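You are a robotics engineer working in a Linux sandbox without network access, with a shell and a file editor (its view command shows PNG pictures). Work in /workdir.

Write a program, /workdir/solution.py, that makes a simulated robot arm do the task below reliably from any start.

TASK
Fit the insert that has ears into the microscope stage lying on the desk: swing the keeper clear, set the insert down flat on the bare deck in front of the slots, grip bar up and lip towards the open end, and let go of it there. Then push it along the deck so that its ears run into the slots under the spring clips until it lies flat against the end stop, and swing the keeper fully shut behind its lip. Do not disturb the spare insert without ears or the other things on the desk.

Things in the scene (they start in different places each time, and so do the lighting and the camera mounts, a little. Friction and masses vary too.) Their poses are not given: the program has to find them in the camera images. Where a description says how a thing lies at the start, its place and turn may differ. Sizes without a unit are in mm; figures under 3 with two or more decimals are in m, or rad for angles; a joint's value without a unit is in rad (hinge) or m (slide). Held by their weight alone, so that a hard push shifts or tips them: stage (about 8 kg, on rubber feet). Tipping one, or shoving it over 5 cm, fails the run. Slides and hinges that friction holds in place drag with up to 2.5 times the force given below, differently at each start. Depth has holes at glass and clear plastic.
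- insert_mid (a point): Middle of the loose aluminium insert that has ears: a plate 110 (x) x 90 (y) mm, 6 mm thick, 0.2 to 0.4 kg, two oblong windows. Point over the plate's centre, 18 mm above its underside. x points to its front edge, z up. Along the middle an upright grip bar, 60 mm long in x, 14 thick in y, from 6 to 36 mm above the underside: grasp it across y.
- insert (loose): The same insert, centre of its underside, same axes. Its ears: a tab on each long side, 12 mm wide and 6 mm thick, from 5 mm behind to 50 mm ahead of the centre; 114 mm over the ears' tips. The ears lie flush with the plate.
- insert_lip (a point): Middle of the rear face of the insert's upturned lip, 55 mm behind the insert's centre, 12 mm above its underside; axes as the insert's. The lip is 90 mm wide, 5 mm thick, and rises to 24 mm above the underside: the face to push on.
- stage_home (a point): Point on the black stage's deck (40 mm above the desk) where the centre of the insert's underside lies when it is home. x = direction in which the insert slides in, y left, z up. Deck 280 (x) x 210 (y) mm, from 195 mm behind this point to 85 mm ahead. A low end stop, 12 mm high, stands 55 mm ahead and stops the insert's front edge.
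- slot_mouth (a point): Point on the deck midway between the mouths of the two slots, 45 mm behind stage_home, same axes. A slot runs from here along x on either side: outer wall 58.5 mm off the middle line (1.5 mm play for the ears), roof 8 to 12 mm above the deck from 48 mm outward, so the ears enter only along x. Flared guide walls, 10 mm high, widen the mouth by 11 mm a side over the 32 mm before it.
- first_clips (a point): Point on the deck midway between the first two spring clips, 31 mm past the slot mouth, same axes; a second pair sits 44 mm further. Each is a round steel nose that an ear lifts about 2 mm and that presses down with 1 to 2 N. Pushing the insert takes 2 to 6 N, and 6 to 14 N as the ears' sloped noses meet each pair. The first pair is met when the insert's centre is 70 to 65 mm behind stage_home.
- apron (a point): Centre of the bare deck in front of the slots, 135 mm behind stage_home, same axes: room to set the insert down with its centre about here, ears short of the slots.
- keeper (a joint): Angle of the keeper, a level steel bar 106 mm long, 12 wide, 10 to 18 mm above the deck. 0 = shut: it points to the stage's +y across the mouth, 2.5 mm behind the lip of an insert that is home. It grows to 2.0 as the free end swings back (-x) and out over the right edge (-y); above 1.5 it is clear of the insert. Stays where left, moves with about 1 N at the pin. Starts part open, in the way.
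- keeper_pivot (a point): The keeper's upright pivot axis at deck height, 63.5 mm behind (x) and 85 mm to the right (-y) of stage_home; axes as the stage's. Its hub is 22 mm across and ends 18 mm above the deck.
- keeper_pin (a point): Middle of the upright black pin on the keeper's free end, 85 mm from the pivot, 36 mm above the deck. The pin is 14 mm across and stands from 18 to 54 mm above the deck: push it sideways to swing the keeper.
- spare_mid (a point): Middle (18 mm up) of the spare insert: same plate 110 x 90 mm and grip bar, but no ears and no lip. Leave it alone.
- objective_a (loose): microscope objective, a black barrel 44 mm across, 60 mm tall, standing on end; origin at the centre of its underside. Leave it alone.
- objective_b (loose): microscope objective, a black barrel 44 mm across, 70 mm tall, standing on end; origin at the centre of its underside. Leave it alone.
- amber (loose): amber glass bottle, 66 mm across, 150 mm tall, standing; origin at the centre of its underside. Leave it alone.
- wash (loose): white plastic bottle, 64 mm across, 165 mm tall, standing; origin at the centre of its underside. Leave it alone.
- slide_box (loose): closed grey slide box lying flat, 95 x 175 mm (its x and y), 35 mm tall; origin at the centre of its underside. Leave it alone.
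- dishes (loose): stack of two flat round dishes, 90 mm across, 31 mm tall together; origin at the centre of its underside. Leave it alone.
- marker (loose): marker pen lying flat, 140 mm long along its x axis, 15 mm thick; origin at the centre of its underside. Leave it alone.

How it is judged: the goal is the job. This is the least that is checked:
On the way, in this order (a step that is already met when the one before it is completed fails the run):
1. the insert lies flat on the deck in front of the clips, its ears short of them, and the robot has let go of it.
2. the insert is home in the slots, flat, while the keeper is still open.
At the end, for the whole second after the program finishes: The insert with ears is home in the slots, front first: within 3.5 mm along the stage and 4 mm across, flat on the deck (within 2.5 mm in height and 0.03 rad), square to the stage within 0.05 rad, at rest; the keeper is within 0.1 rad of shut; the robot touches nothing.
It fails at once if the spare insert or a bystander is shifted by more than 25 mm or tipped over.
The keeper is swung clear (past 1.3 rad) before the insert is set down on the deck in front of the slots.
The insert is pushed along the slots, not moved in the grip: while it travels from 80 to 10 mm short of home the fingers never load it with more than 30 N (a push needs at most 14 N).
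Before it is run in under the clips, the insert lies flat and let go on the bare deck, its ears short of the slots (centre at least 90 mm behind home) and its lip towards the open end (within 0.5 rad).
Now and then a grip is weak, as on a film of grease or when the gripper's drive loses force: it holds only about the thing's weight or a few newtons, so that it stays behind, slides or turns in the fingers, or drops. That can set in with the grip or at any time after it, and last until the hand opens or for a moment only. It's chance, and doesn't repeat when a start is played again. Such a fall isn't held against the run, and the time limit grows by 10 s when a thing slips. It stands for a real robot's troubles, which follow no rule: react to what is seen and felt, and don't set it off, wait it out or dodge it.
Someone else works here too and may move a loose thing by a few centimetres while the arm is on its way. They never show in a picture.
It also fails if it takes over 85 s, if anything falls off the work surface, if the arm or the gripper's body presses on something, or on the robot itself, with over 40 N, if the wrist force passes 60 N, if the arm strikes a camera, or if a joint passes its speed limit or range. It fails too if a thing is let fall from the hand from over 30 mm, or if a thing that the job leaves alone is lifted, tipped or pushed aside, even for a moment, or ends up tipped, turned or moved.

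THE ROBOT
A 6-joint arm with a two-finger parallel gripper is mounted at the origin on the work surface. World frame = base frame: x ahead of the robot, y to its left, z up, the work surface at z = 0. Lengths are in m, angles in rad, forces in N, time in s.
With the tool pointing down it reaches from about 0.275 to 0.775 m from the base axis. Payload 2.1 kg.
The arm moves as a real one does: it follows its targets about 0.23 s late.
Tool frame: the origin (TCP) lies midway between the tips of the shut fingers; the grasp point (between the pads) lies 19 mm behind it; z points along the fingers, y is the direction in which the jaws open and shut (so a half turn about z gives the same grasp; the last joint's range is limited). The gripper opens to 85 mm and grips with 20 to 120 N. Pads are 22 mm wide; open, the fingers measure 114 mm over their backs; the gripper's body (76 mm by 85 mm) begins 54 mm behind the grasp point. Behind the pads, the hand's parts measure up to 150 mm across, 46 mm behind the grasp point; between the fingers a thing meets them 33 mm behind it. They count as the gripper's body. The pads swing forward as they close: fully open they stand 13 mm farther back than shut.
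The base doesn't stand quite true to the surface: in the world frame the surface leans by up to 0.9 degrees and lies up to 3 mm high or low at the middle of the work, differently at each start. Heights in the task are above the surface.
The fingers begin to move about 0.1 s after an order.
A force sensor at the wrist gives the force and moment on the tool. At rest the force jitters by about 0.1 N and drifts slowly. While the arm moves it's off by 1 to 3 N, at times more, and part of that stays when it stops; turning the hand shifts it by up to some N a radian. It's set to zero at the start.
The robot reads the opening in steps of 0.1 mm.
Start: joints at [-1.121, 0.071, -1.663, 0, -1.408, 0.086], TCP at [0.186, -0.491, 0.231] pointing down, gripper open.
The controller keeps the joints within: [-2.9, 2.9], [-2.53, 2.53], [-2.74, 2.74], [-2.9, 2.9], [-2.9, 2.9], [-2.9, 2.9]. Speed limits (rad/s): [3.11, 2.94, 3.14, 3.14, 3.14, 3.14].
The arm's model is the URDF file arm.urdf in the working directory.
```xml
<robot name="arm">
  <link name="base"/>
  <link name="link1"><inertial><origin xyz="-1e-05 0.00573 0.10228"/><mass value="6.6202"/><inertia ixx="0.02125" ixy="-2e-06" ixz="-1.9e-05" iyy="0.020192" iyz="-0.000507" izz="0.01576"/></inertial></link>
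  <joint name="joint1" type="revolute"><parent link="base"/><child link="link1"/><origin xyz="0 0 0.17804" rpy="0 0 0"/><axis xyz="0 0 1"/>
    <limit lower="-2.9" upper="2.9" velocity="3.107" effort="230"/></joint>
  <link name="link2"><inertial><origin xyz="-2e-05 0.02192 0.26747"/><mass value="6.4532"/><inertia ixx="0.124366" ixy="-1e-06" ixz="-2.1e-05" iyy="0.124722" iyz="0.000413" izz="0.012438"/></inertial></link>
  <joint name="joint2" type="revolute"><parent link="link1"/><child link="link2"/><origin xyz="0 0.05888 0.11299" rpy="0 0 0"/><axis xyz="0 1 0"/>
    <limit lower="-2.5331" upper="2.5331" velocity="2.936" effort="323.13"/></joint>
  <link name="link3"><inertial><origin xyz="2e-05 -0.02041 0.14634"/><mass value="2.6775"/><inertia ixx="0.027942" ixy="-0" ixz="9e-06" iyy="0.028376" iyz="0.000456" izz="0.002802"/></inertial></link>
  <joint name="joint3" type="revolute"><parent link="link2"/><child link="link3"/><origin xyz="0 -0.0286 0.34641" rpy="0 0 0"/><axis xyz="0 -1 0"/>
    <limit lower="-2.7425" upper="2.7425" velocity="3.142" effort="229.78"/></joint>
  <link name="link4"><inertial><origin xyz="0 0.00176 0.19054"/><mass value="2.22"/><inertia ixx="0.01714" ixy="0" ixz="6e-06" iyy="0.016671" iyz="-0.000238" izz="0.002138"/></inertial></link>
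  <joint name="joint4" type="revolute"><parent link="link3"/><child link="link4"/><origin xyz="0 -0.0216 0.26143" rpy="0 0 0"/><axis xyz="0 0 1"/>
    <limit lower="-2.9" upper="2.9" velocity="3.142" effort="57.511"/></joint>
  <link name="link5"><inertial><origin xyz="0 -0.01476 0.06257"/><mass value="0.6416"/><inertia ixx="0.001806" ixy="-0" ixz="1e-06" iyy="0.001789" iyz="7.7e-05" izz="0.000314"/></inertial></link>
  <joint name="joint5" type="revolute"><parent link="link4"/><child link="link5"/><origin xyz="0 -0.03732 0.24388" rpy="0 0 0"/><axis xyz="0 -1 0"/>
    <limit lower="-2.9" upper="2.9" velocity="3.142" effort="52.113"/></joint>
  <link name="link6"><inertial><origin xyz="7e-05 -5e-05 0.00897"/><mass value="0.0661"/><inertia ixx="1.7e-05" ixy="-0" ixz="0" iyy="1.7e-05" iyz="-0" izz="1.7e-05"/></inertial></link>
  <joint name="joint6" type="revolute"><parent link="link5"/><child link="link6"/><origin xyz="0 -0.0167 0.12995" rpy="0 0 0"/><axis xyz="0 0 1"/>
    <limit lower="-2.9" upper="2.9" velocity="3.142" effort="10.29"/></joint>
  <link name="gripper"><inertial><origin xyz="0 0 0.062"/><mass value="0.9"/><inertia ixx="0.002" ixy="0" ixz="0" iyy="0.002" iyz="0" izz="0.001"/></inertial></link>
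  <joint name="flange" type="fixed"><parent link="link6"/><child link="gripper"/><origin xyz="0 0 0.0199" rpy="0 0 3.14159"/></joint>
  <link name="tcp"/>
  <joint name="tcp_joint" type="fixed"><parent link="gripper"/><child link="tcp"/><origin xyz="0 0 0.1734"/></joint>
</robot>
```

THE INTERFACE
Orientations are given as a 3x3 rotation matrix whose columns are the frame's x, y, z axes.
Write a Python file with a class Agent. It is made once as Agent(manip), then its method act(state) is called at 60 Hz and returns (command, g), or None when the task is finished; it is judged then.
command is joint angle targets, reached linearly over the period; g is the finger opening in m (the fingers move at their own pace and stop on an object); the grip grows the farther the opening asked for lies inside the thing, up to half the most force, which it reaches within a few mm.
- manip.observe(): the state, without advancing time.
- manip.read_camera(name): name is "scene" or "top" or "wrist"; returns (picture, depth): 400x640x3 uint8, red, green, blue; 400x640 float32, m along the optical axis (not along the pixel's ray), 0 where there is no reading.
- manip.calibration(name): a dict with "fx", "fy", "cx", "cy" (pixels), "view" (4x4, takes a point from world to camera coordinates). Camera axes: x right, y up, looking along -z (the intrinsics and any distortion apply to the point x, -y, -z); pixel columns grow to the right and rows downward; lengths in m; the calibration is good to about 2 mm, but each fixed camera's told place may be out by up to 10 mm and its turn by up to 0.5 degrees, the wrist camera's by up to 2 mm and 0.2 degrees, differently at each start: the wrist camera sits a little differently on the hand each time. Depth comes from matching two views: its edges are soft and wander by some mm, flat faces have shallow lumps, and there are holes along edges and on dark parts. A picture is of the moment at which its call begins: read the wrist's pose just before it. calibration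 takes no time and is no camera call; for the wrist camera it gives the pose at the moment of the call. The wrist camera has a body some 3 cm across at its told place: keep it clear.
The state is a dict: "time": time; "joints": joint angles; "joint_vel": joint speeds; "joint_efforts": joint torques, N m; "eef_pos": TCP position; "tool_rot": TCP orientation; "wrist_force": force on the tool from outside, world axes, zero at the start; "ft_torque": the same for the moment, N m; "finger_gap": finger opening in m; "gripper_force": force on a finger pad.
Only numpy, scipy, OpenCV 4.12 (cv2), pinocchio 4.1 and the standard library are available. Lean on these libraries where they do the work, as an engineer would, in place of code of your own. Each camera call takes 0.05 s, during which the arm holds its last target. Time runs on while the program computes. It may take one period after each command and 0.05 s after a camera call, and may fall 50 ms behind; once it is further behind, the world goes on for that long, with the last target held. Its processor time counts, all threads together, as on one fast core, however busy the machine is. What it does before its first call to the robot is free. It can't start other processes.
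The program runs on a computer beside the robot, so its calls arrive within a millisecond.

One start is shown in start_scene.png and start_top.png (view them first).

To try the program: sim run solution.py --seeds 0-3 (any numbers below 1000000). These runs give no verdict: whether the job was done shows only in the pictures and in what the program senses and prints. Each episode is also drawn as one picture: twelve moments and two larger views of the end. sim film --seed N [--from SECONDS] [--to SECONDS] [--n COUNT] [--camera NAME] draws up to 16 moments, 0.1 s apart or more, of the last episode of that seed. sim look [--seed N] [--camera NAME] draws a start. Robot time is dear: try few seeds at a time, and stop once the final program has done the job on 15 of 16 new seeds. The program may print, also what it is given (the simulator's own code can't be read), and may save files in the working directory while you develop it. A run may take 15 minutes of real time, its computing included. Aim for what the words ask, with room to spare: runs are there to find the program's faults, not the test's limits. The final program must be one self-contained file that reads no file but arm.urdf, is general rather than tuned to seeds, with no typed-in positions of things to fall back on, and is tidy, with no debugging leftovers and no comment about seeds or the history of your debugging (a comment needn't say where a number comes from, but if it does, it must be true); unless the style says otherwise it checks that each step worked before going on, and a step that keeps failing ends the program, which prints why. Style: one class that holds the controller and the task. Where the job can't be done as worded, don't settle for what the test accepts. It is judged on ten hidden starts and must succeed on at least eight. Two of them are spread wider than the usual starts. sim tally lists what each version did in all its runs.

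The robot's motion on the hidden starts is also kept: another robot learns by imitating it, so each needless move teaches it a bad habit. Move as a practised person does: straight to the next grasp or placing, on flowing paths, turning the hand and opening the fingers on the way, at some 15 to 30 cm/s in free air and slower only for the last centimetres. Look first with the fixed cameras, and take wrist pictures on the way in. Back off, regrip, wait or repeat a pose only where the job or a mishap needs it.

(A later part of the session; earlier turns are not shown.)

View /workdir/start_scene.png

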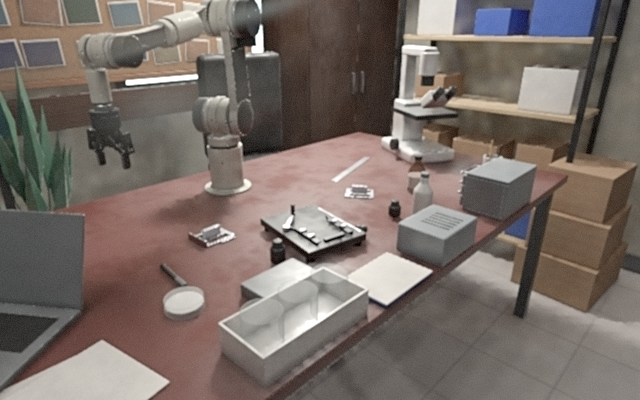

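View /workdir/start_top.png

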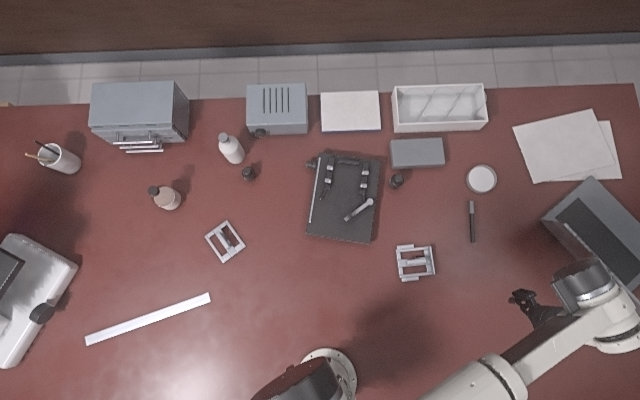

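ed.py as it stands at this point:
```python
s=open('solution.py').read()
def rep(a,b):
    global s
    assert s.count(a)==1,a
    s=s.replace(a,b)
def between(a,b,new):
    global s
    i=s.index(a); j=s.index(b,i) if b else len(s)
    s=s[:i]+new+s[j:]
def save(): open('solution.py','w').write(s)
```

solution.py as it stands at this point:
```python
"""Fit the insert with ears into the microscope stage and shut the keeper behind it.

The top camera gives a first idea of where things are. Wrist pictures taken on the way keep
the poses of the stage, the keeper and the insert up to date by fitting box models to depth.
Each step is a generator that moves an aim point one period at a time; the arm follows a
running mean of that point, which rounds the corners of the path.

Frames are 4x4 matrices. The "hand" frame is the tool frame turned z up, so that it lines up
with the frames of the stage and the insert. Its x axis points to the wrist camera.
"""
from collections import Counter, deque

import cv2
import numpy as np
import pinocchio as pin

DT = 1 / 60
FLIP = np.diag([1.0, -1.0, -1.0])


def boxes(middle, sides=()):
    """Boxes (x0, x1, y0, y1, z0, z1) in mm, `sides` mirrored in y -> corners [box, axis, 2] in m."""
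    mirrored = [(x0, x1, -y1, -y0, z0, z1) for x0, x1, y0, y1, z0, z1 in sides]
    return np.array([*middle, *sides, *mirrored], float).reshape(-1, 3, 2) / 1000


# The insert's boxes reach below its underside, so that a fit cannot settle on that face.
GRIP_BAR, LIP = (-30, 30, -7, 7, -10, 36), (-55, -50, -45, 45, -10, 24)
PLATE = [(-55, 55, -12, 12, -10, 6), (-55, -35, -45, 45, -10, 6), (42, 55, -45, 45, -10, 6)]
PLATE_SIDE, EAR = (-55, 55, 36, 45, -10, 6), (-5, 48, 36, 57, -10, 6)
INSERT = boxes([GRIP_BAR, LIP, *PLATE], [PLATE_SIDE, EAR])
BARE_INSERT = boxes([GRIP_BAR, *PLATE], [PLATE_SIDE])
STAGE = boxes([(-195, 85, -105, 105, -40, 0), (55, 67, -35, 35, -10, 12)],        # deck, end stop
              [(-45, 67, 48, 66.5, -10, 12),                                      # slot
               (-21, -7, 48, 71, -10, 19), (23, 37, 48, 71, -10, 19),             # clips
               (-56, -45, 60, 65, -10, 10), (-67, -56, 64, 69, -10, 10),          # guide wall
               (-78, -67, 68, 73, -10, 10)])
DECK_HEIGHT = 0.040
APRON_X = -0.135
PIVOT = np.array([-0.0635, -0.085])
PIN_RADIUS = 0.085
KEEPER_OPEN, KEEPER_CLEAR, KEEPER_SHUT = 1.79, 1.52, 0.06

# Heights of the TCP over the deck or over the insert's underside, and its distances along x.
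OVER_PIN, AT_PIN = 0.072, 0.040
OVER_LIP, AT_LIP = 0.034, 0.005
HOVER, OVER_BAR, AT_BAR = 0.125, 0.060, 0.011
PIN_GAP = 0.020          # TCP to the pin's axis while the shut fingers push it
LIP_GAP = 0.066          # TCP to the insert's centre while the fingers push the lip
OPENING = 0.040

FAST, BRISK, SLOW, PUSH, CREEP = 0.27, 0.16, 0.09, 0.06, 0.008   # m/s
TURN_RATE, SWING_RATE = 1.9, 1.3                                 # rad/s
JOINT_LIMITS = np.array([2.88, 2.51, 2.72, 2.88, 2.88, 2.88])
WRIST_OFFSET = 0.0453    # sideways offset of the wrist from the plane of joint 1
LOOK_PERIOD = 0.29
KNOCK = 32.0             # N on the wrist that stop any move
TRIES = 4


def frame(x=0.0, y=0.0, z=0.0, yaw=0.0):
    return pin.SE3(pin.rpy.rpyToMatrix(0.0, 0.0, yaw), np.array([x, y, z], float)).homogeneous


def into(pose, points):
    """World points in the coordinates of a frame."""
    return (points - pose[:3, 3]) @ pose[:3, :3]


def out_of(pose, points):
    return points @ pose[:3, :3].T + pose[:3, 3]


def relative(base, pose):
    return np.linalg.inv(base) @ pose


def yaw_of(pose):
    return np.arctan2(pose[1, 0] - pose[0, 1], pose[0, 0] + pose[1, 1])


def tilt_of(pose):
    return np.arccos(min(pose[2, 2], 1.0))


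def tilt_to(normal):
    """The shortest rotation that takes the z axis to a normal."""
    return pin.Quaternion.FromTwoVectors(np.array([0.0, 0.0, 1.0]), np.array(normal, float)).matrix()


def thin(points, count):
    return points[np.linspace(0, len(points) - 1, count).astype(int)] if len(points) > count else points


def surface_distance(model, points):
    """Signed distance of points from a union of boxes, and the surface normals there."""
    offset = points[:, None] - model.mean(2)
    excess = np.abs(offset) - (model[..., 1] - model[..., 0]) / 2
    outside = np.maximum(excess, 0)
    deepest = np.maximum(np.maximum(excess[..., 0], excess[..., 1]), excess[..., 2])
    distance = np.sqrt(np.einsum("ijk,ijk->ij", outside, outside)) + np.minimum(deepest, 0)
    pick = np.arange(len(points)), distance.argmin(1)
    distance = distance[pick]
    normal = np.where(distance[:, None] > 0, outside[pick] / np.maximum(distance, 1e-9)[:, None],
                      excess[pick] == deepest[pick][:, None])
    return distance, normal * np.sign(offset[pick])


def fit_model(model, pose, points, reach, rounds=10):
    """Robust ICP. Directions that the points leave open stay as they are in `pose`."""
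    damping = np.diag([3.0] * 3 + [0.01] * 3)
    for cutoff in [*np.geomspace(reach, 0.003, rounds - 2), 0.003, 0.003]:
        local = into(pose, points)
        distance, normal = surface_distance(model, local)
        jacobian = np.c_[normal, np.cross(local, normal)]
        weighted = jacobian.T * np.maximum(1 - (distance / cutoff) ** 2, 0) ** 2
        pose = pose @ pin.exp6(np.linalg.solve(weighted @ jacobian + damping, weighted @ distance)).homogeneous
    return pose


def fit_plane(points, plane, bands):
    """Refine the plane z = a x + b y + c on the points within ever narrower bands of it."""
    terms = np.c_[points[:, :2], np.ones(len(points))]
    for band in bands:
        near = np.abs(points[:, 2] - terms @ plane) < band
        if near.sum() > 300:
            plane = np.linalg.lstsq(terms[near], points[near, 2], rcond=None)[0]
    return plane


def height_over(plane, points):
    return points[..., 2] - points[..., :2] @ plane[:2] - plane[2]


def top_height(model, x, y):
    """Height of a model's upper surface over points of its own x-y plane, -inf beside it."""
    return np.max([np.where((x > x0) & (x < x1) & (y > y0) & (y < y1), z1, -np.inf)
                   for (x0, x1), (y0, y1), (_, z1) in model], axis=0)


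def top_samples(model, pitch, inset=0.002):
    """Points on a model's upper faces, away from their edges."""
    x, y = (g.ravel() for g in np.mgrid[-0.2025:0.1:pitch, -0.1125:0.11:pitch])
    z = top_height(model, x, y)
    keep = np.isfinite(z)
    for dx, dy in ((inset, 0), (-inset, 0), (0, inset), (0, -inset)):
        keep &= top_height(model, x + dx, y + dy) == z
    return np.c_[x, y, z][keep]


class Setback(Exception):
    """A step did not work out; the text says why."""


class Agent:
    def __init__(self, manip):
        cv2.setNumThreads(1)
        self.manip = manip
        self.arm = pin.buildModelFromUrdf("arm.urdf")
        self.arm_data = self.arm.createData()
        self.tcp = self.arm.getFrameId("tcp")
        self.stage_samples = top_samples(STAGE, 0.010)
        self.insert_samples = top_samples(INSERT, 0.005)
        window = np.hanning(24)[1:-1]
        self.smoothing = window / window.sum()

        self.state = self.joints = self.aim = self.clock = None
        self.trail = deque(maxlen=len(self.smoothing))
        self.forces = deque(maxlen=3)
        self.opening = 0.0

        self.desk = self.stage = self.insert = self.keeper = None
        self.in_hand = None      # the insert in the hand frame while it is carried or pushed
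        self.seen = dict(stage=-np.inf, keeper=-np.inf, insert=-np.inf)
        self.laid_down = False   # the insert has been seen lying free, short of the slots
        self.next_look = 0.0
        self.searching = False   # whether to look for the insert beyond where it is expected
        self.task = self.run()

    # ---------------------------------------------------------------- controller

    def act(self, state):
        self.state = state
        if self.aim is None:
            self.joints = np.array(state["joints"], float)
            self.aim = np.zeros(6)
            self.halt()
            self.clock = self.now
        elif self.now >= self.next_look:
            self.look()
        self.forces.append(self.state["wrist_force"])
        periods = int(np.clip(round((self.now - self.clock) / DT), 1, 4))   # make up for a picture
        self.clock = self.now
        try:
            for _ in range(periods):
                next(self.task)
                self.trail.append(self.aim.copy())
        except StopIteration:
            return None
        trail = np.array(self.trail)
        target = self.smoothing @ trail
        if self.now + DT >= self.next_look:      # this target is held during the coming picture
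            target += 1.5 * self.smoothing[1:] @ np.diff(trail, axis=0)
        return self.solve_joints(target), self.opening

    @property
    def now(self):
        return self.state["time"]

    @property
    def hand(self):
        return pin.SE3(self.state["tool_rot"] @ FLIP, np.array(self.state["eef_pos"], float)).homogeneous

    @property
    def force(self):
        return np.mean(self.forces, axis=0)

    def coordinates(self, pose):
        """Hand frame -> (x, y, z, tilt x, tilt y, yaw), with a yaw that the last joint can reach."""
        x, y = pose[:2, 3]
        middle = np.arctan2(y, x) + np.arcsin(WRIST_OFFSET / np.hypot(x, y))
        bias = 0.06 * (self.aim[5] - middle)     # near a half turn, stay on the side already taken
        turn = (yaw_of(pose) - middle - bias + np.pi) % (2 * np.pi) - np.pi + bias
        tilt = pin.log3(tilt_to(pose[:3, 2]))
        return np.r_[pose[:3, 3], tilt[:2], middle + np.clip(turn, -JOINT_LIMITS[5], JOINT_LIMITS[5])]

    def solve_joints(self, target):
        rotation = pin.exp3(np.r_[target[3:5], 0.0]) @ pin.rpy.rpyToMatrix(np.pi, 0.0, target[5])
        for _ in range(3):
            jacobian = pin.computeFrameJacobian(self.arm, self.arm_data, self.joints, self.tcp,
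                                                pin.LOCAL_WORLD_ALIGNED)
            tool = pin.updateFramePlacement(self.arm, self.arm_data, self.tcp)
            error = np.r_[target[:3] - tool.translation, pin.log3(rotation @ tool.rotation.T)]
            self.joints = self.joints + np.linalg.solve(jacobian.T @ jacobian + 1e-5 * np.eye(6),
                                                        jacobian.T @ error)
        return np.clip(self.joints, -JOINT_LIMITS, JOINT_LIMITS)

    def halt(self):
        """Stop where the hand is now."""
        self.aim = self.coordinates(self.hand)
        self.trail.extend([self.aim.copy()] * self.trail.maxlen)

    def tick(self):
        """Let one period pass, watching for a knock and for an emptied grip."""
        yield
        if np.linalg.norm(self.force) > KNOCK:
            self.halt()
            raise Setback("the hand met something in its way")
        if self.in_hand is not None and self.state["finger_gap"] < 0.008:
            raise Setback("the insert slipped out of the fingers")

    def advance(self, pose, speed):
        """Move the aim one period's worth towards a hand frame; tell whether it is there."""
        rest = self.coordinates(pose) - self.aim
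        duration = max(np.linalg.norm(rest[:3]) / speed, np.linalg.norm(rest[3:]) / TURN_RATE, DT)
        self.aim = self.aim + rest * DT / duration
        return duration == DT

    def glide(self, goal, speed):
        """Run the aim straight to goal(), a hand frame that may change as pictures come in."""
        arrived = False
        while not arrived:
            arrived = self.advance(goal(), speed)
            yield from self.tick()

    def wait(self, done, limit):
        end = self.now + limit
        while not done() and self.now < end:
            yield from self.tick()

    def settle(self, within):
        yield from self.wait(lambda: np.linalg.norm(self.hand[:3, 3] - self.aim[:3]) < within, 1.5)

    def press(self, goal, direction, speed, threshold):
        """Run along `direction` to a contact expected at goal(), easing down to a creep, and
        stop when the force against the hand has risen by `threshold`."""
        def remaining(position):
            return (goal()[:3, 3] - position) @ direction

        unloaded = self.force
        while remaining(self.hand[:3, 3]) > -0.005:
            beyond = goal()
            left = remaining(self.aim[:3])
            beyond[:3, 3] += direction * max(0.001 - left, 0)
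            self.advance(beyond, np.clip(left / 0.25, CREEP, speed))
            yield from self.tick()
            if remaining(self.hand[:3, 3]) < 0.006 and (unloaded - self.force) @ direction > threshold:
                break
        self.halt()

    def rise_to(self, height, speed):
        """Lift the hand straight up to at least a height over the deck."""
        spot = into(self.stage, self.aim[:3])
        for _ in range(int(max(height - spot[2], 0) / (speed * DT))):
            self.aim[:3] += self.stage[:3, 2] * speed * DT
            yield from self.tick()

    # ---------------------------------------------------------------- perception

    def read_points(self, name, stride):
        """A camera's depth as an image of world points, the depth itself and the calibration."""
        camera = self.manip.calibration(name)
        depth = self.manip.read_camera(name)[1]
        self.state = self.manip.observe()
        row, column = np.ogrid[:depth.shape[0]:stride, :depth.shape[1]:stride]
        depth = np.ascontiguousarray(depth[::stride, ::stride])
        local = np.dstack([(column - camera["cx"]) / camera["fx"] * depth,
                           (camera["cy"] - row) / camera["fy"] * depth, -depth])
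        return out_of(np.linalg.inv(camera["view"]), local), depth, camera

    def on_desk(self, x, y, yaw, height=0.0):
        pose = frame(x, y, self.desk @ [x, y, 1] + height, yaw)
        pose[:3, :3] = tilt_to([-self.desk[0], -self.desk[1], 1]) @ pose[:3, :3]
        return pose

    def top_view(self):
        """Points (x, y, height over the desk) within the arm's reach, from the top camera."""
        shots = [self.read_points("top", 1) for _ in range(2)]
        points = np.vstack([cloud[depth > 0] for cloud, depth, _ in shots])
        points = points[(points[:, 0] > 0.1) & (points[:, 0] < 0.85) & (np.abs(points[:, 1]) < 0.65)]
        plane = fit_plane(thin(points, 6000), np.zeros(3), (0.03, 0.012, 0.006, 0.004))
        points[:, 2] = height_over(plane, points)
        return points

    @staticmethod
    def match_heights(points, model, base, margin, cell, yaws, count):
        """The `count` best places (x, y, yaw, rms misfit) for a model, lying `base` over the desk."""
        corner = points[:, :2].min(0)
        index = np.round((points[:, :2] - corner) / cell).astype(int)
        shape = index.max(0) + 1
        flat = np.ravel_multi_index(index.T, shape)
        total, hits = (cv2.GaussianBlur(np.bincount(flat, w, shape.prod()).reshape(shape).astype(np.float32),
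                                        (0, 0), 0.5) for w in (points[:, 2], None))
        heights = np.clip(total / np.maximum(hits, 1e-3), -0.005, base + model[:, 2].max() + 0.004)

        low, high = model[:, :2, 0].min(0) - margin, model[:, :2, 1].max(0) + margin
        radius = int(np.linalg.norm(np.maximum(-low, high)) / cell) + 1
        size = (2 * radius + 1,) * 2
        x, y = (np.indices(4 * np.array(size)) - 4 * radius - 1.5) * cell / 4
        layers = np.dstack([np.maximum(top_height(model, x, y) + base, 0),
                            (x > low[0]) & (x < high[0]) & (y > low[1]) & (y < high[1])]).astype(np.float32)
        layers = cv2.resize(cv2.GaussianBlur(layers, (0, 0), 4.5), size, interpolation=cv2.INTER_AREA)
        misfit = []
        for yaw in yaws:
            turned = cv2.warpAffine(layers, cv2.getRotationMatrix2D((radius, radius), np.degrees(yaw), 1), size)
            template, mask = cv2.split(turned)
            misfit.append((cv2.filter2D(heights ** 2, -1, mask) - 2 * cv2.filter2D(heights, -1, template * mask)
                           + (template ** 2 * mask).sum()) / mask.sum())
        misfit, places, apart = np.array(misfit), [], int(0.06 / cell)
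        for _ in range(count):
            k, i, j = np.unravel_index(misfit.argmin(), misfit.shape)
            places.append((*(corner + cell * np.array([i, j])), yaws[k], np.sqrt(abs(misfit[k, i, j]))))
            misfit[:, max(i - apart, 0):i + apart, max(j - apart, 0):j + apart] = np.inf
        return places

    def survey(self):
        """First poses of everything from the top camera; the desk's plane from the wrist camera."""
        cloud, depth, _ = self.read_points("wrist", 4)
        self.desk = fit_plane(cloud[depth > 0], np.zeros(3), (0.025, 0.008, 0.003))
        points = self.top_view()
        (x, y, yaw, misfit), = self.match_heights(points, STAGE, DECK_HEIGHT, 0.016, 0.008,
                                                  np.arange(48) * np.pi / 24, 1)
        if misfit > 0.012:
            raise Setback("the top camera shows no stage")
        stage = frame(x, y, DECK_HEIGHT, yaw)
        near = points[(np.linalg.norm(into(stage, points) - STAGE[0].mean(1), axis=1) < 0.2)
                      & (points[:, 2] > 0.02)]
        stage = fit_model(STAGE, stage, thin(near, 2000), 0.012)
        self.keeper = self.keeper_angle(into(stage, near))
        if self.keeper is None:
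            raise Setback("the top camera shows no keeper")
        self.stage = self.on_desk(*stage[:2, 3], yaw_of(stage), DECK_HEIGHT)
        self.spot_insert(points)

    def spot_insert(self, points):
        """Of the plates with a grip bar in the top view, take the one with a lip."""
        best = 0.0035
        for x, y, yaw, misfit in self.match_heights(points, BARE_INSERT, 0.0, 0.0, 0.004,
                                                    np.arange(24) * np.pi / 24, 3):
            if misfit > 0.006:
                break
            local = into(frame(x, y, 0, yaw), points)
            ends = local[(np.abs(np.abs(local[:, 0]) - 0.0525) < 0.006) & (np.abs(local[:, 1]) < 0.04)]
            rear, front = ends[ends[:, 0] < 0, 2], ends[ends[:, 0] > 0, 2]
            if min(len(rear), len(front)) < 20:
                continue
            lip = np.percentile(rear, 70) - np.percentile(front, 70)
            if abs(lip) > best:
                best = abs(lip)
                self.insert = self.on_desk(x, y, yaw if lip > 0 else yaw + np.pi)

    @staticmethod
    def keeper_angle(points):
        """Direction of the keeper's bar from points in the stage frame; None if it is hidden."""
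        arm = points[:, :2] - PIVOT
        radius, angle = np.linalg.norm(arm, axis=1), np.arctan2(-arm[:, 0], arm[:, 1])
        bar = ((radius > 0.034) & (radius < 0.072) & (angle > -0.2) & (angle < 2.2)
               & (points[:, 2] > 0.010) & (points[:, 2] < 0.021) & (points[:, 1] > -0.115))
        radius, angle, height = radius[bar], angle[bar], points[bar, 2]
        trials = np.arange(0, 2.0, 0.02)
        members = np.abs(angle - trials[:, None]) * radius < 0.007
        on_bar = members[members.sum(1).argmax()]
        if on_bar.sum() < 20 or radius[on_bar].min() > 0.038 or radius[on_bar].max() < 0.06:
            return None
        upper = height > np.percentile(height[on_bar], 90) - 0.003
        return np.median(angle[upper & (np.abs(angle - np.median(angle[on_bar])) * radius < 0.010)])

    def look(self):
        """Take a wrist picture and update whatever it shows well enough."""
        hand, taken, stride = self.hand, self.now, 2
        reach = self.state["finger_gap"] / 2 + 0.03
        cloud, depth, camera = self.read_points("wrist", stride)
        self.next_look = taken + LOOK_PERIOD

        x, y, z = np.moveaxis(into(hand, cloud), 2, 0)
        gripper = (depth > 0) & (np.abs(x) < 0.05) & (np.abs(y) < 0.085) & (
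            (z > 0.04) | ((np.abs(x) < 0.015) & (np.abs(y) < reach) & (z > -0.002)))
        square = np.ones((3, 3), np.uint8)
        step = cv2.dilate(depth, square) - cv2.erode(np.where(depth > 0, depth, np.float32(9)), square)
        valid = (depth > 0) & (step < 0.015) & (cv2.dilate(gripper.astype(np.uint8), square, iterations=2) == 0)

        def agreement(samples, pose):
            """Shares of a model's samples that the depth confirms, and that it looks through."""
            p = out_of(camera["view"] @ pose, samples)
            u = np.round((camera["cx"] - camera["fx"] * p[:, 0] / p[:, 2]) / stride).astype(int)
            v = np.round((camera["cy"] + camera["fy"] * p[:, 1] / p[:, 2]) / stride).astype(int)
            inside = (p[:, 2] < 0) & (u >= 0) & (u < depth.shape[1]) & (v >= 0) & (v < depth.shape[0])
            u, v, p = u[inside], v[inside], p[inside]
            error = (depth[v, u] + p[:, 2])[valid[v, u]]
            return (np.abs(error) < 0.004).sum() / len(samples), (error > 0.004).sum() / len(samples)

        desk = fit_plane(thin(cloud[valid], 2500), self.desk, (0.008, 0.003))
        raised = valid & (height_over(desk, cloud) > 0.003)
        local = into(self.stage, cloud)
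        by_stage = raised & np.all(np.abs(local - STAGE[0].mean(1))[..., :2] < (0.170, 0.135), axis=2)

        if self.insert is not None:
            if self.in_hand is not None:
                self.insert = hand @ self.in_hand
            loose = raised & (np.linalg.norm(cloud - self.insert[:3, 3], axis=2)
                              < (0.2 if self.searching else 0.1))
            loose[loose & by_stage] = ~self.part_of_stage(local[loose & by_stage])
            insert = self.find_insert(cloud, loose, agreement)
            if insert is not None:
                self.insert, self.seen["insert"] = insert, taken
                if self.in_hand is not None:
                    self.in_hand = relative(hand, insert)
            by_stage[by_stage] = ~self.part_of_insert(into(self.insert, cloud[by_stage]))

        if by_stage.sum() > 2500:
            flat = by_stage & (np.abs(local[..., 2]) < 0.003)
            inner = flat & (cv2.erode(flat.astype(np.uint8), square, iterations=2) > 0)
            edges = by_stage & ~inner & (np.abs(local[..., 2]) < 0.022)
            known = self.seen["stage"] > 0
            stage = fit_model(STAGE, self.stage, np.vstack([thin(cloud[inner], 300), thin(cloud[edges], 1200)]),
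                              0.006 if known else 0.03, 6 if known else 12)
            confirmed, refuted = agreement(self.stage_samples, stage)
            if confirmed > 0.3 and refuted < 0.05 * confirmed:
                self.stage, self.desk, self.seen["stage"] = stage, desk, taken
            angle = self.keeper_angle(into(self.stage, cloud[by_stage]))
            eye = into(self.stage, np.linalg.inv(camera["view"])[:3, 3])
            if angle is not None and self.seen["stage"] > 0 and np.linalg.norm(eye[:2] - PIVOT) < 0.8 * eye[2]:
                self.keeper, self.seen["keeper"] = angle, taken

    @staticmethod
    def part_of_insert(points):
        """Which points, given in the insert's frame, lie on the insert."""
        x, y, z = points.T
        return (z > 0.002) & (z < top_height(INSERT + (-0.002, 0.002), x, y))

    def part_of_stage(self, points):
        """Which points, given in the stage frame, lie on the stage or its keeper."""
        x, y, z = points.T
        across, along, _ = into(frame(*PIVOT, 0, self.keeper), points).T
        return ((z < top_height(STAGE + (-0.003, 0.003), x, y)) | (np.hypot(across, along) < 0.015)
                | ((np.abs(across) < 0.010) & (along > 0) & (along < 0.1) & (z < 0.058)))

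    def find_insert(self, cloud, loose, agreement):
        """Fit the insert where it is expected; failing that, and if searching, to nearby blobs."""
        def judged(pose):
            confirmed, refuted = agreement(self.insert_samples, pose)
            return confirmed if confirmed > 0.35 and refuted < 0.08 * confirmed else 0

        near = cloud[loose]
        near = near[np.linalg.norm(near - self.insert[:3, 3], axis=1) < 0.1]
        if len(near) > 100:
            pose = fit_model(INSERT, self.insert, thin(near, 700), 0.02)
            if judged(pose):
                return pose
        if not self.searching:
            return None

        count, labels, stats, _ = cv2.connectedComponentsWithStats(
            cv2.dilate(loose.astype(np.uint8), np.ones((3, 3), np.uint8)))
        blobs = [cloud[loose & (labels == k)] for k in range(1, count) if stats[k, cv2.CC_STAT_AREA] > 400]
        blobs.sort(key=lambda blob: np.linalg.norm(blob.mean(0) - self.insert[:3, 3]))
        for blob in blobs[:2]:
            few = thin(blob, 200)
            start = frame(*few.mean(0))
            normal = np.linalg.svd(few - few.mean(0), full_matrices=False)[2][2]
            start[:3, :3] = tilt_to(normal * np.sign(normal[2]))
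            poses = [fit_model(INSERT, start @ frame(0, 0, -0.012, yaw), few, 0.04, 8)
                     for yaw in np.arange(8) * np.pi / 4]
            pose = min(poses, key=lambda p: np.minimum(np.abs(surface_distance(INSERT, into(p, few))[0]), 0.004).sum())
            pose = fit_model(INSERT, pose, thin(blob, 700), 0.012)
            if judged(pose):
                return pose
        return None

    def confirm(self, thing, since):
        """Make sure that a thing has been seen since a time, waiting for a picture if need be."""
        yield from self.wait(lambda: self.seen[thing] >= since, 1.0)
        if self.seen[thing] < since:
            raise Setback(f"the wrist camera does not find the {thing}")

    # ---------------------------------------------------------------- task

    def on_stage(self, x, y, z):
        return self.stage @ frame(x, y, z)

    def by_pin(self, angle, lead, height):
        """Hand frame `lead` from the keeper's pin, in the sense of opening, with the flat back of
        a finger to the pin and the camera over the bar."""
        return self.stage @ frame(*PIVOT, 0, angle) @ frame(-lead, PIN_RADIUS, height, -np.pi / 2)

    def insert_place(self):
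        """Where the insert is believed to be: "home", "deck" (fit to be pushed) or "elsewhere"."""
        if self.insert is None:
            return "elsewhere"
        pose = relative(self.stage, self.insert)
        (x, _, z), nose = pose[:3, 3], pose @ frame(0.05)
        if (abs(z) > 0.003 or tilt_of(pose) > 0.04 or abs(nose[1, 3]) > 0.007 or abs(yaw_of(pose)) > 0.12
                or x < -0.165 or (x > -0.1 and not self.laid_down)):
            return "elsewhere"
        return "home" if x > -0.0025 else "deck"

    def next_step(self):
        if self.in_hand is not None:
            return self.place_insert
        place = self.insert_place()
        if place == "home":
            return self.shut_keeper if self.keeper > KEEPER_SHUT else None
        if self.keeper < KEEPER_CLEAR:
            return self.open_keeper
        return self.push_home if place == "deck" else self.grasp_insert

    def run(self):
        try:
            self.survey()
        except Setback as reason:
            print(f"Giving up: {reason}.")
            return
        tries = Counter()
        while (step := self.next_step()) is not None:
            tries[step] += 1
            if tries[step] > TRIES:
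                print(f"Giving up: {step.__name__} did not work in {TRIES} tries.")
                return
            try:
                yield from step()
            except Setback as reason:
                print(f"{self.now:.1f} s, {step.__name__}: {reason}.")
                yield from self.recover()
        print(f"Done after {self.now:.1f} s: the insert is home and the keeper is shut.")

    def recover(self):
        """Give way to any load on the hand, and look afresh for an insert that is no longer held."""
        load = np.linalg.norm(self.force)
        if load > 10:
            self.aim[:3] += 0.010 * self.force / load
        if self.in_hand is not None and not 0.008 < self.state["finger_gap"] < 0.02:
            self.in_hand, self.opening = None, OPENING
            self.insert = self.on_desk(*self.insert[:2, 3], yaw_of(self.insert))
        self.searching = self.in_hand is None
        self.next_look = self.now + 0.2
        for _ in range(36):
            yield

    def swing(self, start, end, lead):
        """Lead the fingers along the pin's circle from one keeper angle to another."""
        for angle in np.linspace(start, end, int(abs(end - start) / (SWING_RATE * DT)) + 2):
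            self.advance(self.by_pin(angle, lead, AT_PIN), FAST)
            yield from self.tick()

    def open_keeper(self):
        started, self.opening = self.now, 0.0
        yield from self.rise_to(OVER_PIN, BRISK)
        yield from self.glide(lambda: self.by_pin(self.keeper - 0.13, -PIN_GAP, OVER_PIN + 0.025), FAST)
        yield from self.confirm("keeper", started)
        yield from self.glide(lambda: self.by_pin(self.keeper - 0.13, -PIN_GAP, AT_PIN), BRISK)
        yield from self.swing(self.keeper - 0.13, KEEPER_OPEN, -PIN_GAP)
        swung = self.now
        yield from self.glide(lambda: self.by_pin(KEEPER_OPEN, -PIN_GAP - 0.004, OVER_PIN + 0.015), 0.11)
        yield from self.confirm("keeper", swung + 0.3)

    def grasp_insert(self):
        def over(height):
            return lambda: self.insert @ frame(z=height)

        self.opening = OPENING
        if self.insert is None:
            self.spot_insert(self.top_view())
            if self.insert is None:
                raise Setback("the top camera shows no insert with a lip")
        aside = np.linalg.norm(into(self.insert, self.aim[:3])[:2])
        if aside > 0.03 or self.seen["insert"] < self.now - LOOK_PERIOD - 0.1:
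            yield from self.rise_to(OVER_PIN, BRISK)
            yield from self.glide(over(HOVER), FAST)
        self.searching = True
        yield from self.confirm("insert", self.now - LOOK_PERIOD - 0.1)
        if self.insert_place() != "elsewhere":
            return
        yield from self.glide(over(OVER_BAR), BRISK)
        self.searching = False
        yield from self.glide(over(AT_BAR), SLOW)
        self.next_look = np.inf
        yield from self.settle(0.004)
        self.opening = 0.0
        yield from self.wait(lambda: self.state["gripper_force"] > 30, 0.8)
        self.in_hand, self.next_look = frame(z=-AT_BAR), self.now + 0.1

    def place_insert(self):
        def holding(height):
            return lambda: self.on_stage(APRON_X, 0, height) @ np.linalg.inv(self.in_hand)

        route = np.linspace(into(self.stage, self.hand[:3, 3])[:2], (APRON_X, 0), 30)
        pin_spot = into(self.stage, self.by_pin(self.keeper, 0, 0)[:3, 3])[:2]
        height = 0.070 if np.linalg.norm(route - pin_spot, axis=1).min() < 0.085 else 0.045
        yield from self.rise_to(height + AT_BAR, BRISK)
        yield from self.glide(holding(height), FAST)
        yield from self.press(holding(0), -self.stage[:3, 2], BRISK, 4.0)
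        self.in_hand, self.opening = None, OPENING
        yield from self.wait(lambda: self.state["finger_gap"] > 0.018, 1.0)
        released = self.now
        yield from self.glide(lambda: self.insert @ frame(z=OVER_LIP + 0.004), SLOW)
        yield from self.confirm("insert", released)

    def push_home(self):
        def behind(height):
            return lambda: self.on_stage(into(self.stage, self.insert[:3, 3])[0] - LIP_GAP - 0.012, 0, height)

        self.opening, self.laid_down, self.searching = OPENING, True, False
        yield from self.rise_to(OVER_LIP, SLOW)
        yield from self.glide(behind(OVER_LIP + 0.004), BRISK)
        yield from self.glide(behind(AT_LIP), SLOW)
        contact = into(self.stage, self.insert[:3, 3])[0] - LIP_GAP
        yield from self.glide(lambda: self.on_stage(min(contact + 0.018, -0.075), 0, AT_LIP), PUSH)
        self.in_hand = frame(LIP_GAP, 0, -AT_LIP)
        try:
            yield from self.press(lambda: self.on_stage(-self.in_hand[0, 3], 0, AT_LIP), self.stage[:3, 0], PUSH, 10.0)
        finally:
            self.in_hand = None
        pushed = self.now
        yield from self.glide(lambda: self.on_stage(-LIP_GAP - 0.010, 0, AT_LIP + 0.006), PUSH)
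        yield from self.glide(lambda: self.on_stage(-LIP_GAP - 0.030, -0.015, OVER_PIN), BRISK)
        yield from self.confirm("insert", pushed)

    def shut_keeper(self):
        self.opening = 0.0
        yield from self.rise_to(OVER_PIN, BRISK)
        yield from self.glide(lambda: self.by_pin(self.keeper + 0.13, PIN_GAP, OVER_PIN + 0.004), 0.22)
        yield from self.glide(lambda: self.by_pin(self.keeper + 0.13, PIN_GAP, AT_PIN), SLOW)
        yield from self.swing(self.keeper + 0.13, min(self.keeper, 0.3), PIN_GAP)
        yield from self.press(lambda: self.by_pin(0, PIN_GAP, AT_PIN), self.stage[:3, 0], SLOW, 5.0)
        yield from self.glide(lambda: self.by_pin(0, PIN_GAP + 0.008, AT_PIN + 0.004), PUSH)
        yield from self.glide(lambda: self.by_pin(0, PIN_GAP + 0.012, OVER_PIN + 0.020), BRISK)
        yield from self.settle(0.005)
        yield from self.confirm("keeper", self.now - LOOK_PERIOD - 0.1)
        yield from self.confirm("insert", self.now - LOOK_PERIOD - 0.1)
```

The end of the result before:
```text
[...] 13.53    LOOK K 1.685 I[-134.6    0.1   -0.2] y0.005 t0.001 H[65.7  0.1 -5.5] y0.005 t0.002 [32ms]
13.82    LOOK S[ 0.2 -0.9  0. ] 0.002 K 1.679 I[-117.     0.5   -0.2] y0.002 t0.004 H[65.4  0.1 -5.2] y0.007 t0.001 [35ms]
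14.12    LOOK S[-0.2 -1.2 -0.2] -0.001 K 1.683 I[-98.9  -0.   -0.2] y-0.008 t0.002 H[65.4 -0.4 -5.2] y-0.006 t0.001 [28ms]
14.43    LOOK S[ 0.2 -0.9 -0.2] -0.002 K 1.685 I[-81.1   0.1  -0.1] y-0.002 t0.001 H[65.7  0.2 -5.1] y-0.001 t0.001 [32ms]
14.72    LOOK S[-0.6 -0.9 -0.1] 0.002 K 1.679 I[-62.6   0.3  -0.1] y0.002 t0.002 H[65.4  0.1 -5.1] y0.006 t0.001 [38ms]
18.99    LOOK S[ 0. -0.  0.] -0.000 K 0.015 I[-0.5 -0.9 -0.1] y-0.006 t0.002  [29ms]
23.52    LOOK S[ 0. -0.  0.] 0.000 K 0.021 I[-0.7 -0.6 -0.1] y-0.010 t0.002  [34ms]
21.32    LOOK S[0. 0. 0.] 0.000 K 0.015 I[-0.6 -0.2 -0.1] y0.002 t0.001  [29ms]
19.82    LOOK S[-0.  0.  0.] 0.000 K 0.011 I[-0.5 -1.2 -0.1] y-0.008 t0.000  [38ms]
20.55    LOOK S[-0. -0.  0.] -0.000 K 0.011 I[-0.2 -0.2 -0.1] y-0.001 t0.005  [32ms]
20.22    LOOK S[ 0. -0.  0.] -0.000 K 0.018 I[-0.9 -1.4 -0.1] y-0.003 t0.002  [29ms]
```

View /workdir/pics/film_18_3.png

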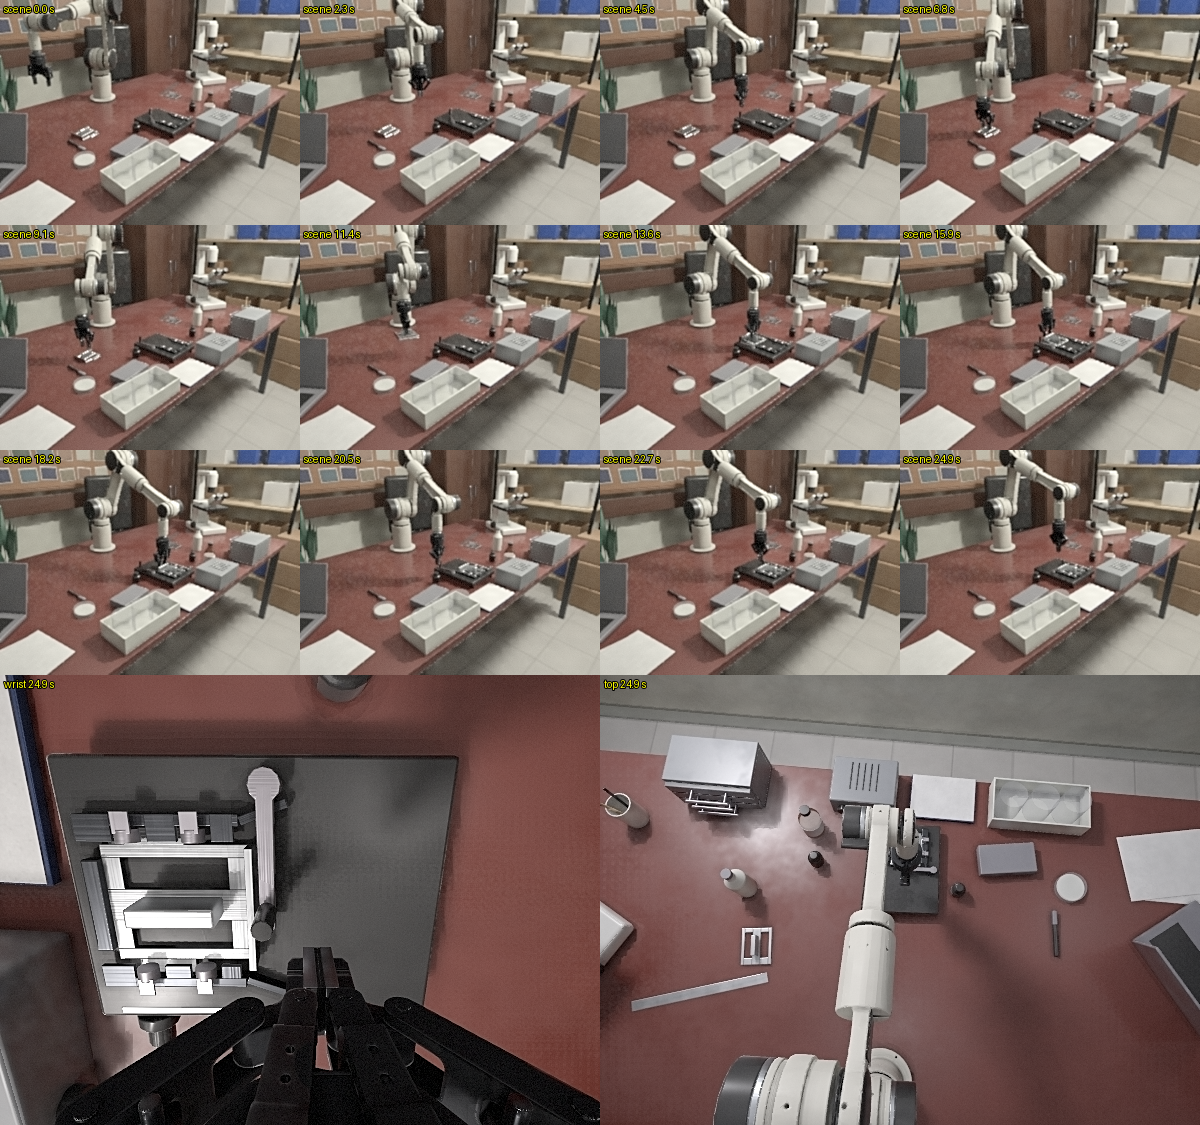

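```bash
cd /workdir; python - <<'E'
from ed import *
rep("HOVER, OVER_BAR, AT_BAR = 0.125,","OVERVIEW, HOVER, OVER_BAR, AT_BAR = 0.22, 0.125,")
rep("= 1.9, 1.3 ","= 2.1, 1.3 ")
rep("""def thin(""",'''def bearing(position):
    """Angle of joint 1 that brings the downward hand over a position."""
    x, y = position[:2]
    return np.arctan2(y, x) + np.arcsin(WRIST_OFFSET / np.hypot(x, y))


def thin(''')
rep("""        x, y = pose[:2, 3]
        middle = np.arctan2(y, x) + np.arcsin(WRIST_OFFSET / np.hypot(x, y))
""","""        middle = bearing(pose[:3, 3])
""")
rep("""        rest = self.coordinates(pose) - self.aim
        duration = max(np.linalg.norm(rest[:3]) / speed, np.linalg.norm(rest[3:]) / TURN_RATE, DT)
""","""        rest = self.coordinates(pose) - self.aim
        turn = max(np.linalg.norm(rest[3:]), abs(rest[5] - bearing(pose[:3, 3]) + bearing(self.aim)))
        duration = max(np.linalg.norm(rest[:3]) / speed, turn / TURN_RATE, DT)
""")
rep("""        stop when the force against the hand has risen by `threshold`.\"\"\"""","""        stop when the force against the hand has risen by `threshold` (by more, while far off).\"\"\"""")
rep("""            if remaining(self.hand[:3, 3]) < 0.006 and (unloaded - self.force) @ direction > threshold:
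                break
""","""            near = remaining(self.hand[:3, 3]) < 0.006
            if (unloaded - self.force) @ direction > (threshold if near else 2.5 * threshold):
                break
""")
rep('''    def rise_to(self, height, speed):
        """Lift the hand straight up to at least a height over the deck."""''','''    def rise_to(self, height, speed, until=lambda: False):
        """Lift the hand straight up to at least a height over the deck."""''')
rep("""            self.aim[:3] += self.stage[:3, 2] * speed * DT
""","""            if until():
                return
            self.aim[:3] += self.stage[:3, 2] * speed * DT
""")
rep('''    def confirm(self, thing, since):
        """Make sure that a thing has been seen since a time, waiting for a picture if need be."""
''','''    def in_sight(self, thing):
        """Whether the latest picture showed a thing."""
        return self.seen[thing] >= self.last_look

    def confirm(self, thing, since=None):
        """Make sure that a thing was seen in the latest picture, or since a time, waiting for
        another picture if need be."""
        since = self.last_look if since is None else since
''')
rep("        self.next_look = 0.0\n","        self.last_look = self.next_look = 0.0\n")
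rep("self.next_look = taken + LOOK_PERIOD","self.last_look, self.next_look = taken, taken + LOOK_PERIOD")
rep("self.on_desk(*self.insert[:2, 3], yaw_of(self.insert))","self.on_desk(*self.hand[:2, 3], yaw_of(self.hand))")
between("    def grasp_insert(",None,'''    def grasp_insert(self):
        def aside():
            return np.linalg.norm(into(self.insert, self.aim[:3])[:2])

        def over(height):
            return lambda: self.insert @ frame(z=height)

        self.opening = OPENING
        if self.insert is None:
            self.spot_insert(self.top_view())
            if self.insert is None:
                raise Setback("the top camera shows no insert with a lip")
        if aside() > 0.03 or not self.in_sight("insert"):
            yield from self.rise_to(OVER_PIN, BRISK)
            yield from self.glide(over(HOVER), FAST)
        self.searching = True
        yield from self.wait(lambda: self.in_sight("insert"), 1.0)
        if not self.in_sight("insert"):
            yield from self.glide(over(OVERVIEW), BRISK)
            yield from self.confirm("insert")
            yield from self.glide(over(HOVER), FAST)
        if self.insert_place() != "elsewhere":
            return
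        yield from self.glide(over(OVER_BAR), BRISK)
        yield from self.confirm("insert")
        # Come down only as far as the fingers are lined up with the bar.
        yield from self.glide(lambda: self.insert @ frame(z=min(AT_BAR + 3 * aside(), OVER_BAR)), SLOW)
        self.searching, self.next_look = False, np.inf
        try:
            yield from self.settle(0.004)
            self.opening = 0.0
            yield from self.wait(lambda: self.state["gripper_force"] > FIRM_GRIP, 0.8)
        finally:
            self.next_look = self.now + 0.1
        if not 0.010 < self.state["finger_gap"] < 0.017:
            self.opening = OPENING
            raise Setback("the fingers did not close on the grip bar")
        self.in_hand = frame(z=-AT_BAR)

    def grip_failing(self):
        return (self.state["gripper_force"] < FIRM_GRIP or self.in_hand[2, 3] < -AT_BAR - 0.007
                or tilt_of(self.in_hand) > 0.15)

    def place_insert(self):
        def holding(height):
            return lambda: self.on_stage(APRON_X, 0, height) @ np.linalg.inv(self.in_hand)

        origin = self.hand @ self.in_hand
        route = np.linspace(into(self.stage, origin[:3, 3])[:2], (APRON_X, 0), 30)
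        pin_spot = into(self.stage, self.by_pin(self.keeper, 0, 0)[:3, 3])[:2]
        height = 0.070 if np.linalg.norm(route - pin_spot, axis=1).min() < 0.085 else 0.045
        lifting = np.linalg.norm(origin[:3, 3] - self.picked_at) < 0.005
        yield from self.rise_to(height + AT_BAR + 0.06 * tilt_of(origin), BRISK,
                                until=lambda: lifting and self.grip_failing())
        if lifting and self.grip_failing():
            self.halt()
            back = origin @ np.linalg.inv(self.in_hand)
            yield from self.press(lambda: back, -self.stage[:3, 2], SLOW, 3.0, overrun=0.0)
            yield from self.let_go()
            raise Setback("the grip was too weak to lift the insert")
        yield from self.glide(holding(height), FAST)
        yield from self.press(holding(0), -self.stage[:3, 2], BRISK, 4.0)
        if into(self.stage, (self.hand @ self.in_hand)[:3, 3])[2] > 0.008:
            raise Setback("the insert met something above the deck")
        yield from self.let_go()
        released = self.now
        yield from self.glide(lambda: self.insert @ frame(z=OVER_LIP + 0.004), SLOW)
        yield from self.confirm("insert", released)

    def let_go(self):
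        self.insert, self.in_hand, self.opening = self.hand @ self.in_hand, None, OPENING
        yield from self.wait(lambda: self.state["finger_gap"] > 0.018, 1.0)

    def push_home(self):
        def behind(height):
            return lambda: self.on_stage(into(self.stage, self.insert[:3, 3])[0] - LIP_GAP - 0.012, 0, height)

        self.opening, self.laid_down, self.searching = OPENING, True, False
        yield from self.rise_to(OVER_LIP, SLOW)
        yield from self.glide(behind(OVER_LIP + 0.004), BRISK)
        yield from self.glide(behind(AT_LIP), SLOW)
        contact = into(self.stage, self.insert[:3, 3])[0] - LIP_GAP
        yield from self.glide(lambda: self.on_stage(min(contact + 0.018, -0.075), 0, AT_LIP), PUSH)
        self.in_hand = frame(LIP_GAP, 0, -AT_LIP)
        try:
            yield from self.press(lambda: self.on_stage(-self.in_hand[0, 3], 0, AT_LIP),
                                  self.stage[:3, 0], PUSH, 10.0)
        finally:
            self.in_hand = None
        pushed, stop = self.now, self.hand
        yield from self.glide(lambda: stop @ frame(-0.010, 0, 0.006), PUSH)
        yield from self.glide(lambda: stop @ frame(-0.030, -0.015, OVER_PIN - AT_LIP), BRISK)
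        yield from self.confirm("insert", pushed)

    def shut_keeper(self):
        self.opening = 0.0
        yield from self.rise_to(OVER_PIN, BRISK)
        yield from self.glide(lambda: self.by_pin(self.keeper + PIN_CLEARANCE, PIN_GAP, OVER_PIN + 0.004), 0.22)
        yield from self.glide(lambda: self.by_pin(self.keeper + PIN_CLEARANCE, PIN_GAP, AT_PIN), SLOW)
        yield from self.swing(self.keeper + PIN_CLEARANCE, min(self.keeper, 0.3), PIN_GAP)
        yield from self.press(lambda: self.by_pin(0, PIN_GAP, AT_PIN), self.stage[:3, 0], SLOW, 5.0)
        stop = self.hand
        yield from self.glide(lambda: stop @ frame(0, -0.008, 0.004), PUSH)
        yield from self.glide(lambda: stop @ frame(0, -0.012, 0.050), BRISK)
        yield from self.settle(0.005)
        yield from self.confirm("keeper")
        yield from self.confirm("insert")
''')
import ed
ed.s=ed.s.replace("self.keeper - 0.13","self.keeper - PIN_CLEARANCE")
rep("        self.in_hand = frame(z=-AT_BAR)\n","        self.in_hand = frame(z=-AT_BAR)\n        self.picked_at = (self.hand @ self.in_hand)[:3, 3]\n")
rep("        self.laid_down = False ","        self.picked_at = None\n        self.laid_down = False ")
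rep("OPENING = 0.040\n","PIN_CLEARANCE = 0.13     # rad of the pin's circle left free when the fingers come down by it\nOPENING = 0.040\nFIRM_GRIP = 30.0         # N\n")
rep("def press(self, goal, direction, speed, threshold):","def press(self, goal, direction, speed, threshold, overrun=0.005):")
rep("> -0.005:\n            beyond","> -overrun:\n            beyond")
save()
E
cat > go.sh <<'E'
#!/bin/bash
cat solution.py devtail.py > dev.py; echo "$INJ" >> dev.py
for s in "$@"; do sim run dev.py --seeds $s-$s | grep -v '^1 run'; mv data/run*.pkl data/r$s.p; done
E
cat > inj.txt <<'E'
_A2=Agent
class Agent(_A2):
    fired=None
    def act(s,st):
        r=super().act(st)
        if r is None: return r
        if s.fired is None and s.in_hand is not None and s.opening==0 and TRIG(into(s.stage,st['eef_pos'])*1e3): s.fired=st['time']
        if s.fired is not None and st['time']<s.fired+.25: return r[0],0.0145
        return r
E
INJ="$(cat inj.txt)
TRIG=lambda p:p[1]<150
JOINT_LIMITS[5]=2.3" ./go.sh 11
```

```text
seed 11: ran (24.01 s, 0.33 s of it while the program computed)
  peaks (forces smoothed over 0.04 s; joint_speed as a share of its limit): {'wrist_N': 15.43, 'joint_speed': 0.7}
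  printed:
    7.6 s, place_insert: the grip was too weak to lift the insert.
    Done after 22.7 s: the insert is home and the keeper is shut.
seed 11 drawn, picture: /workdir/pics/film_23_11.png
```

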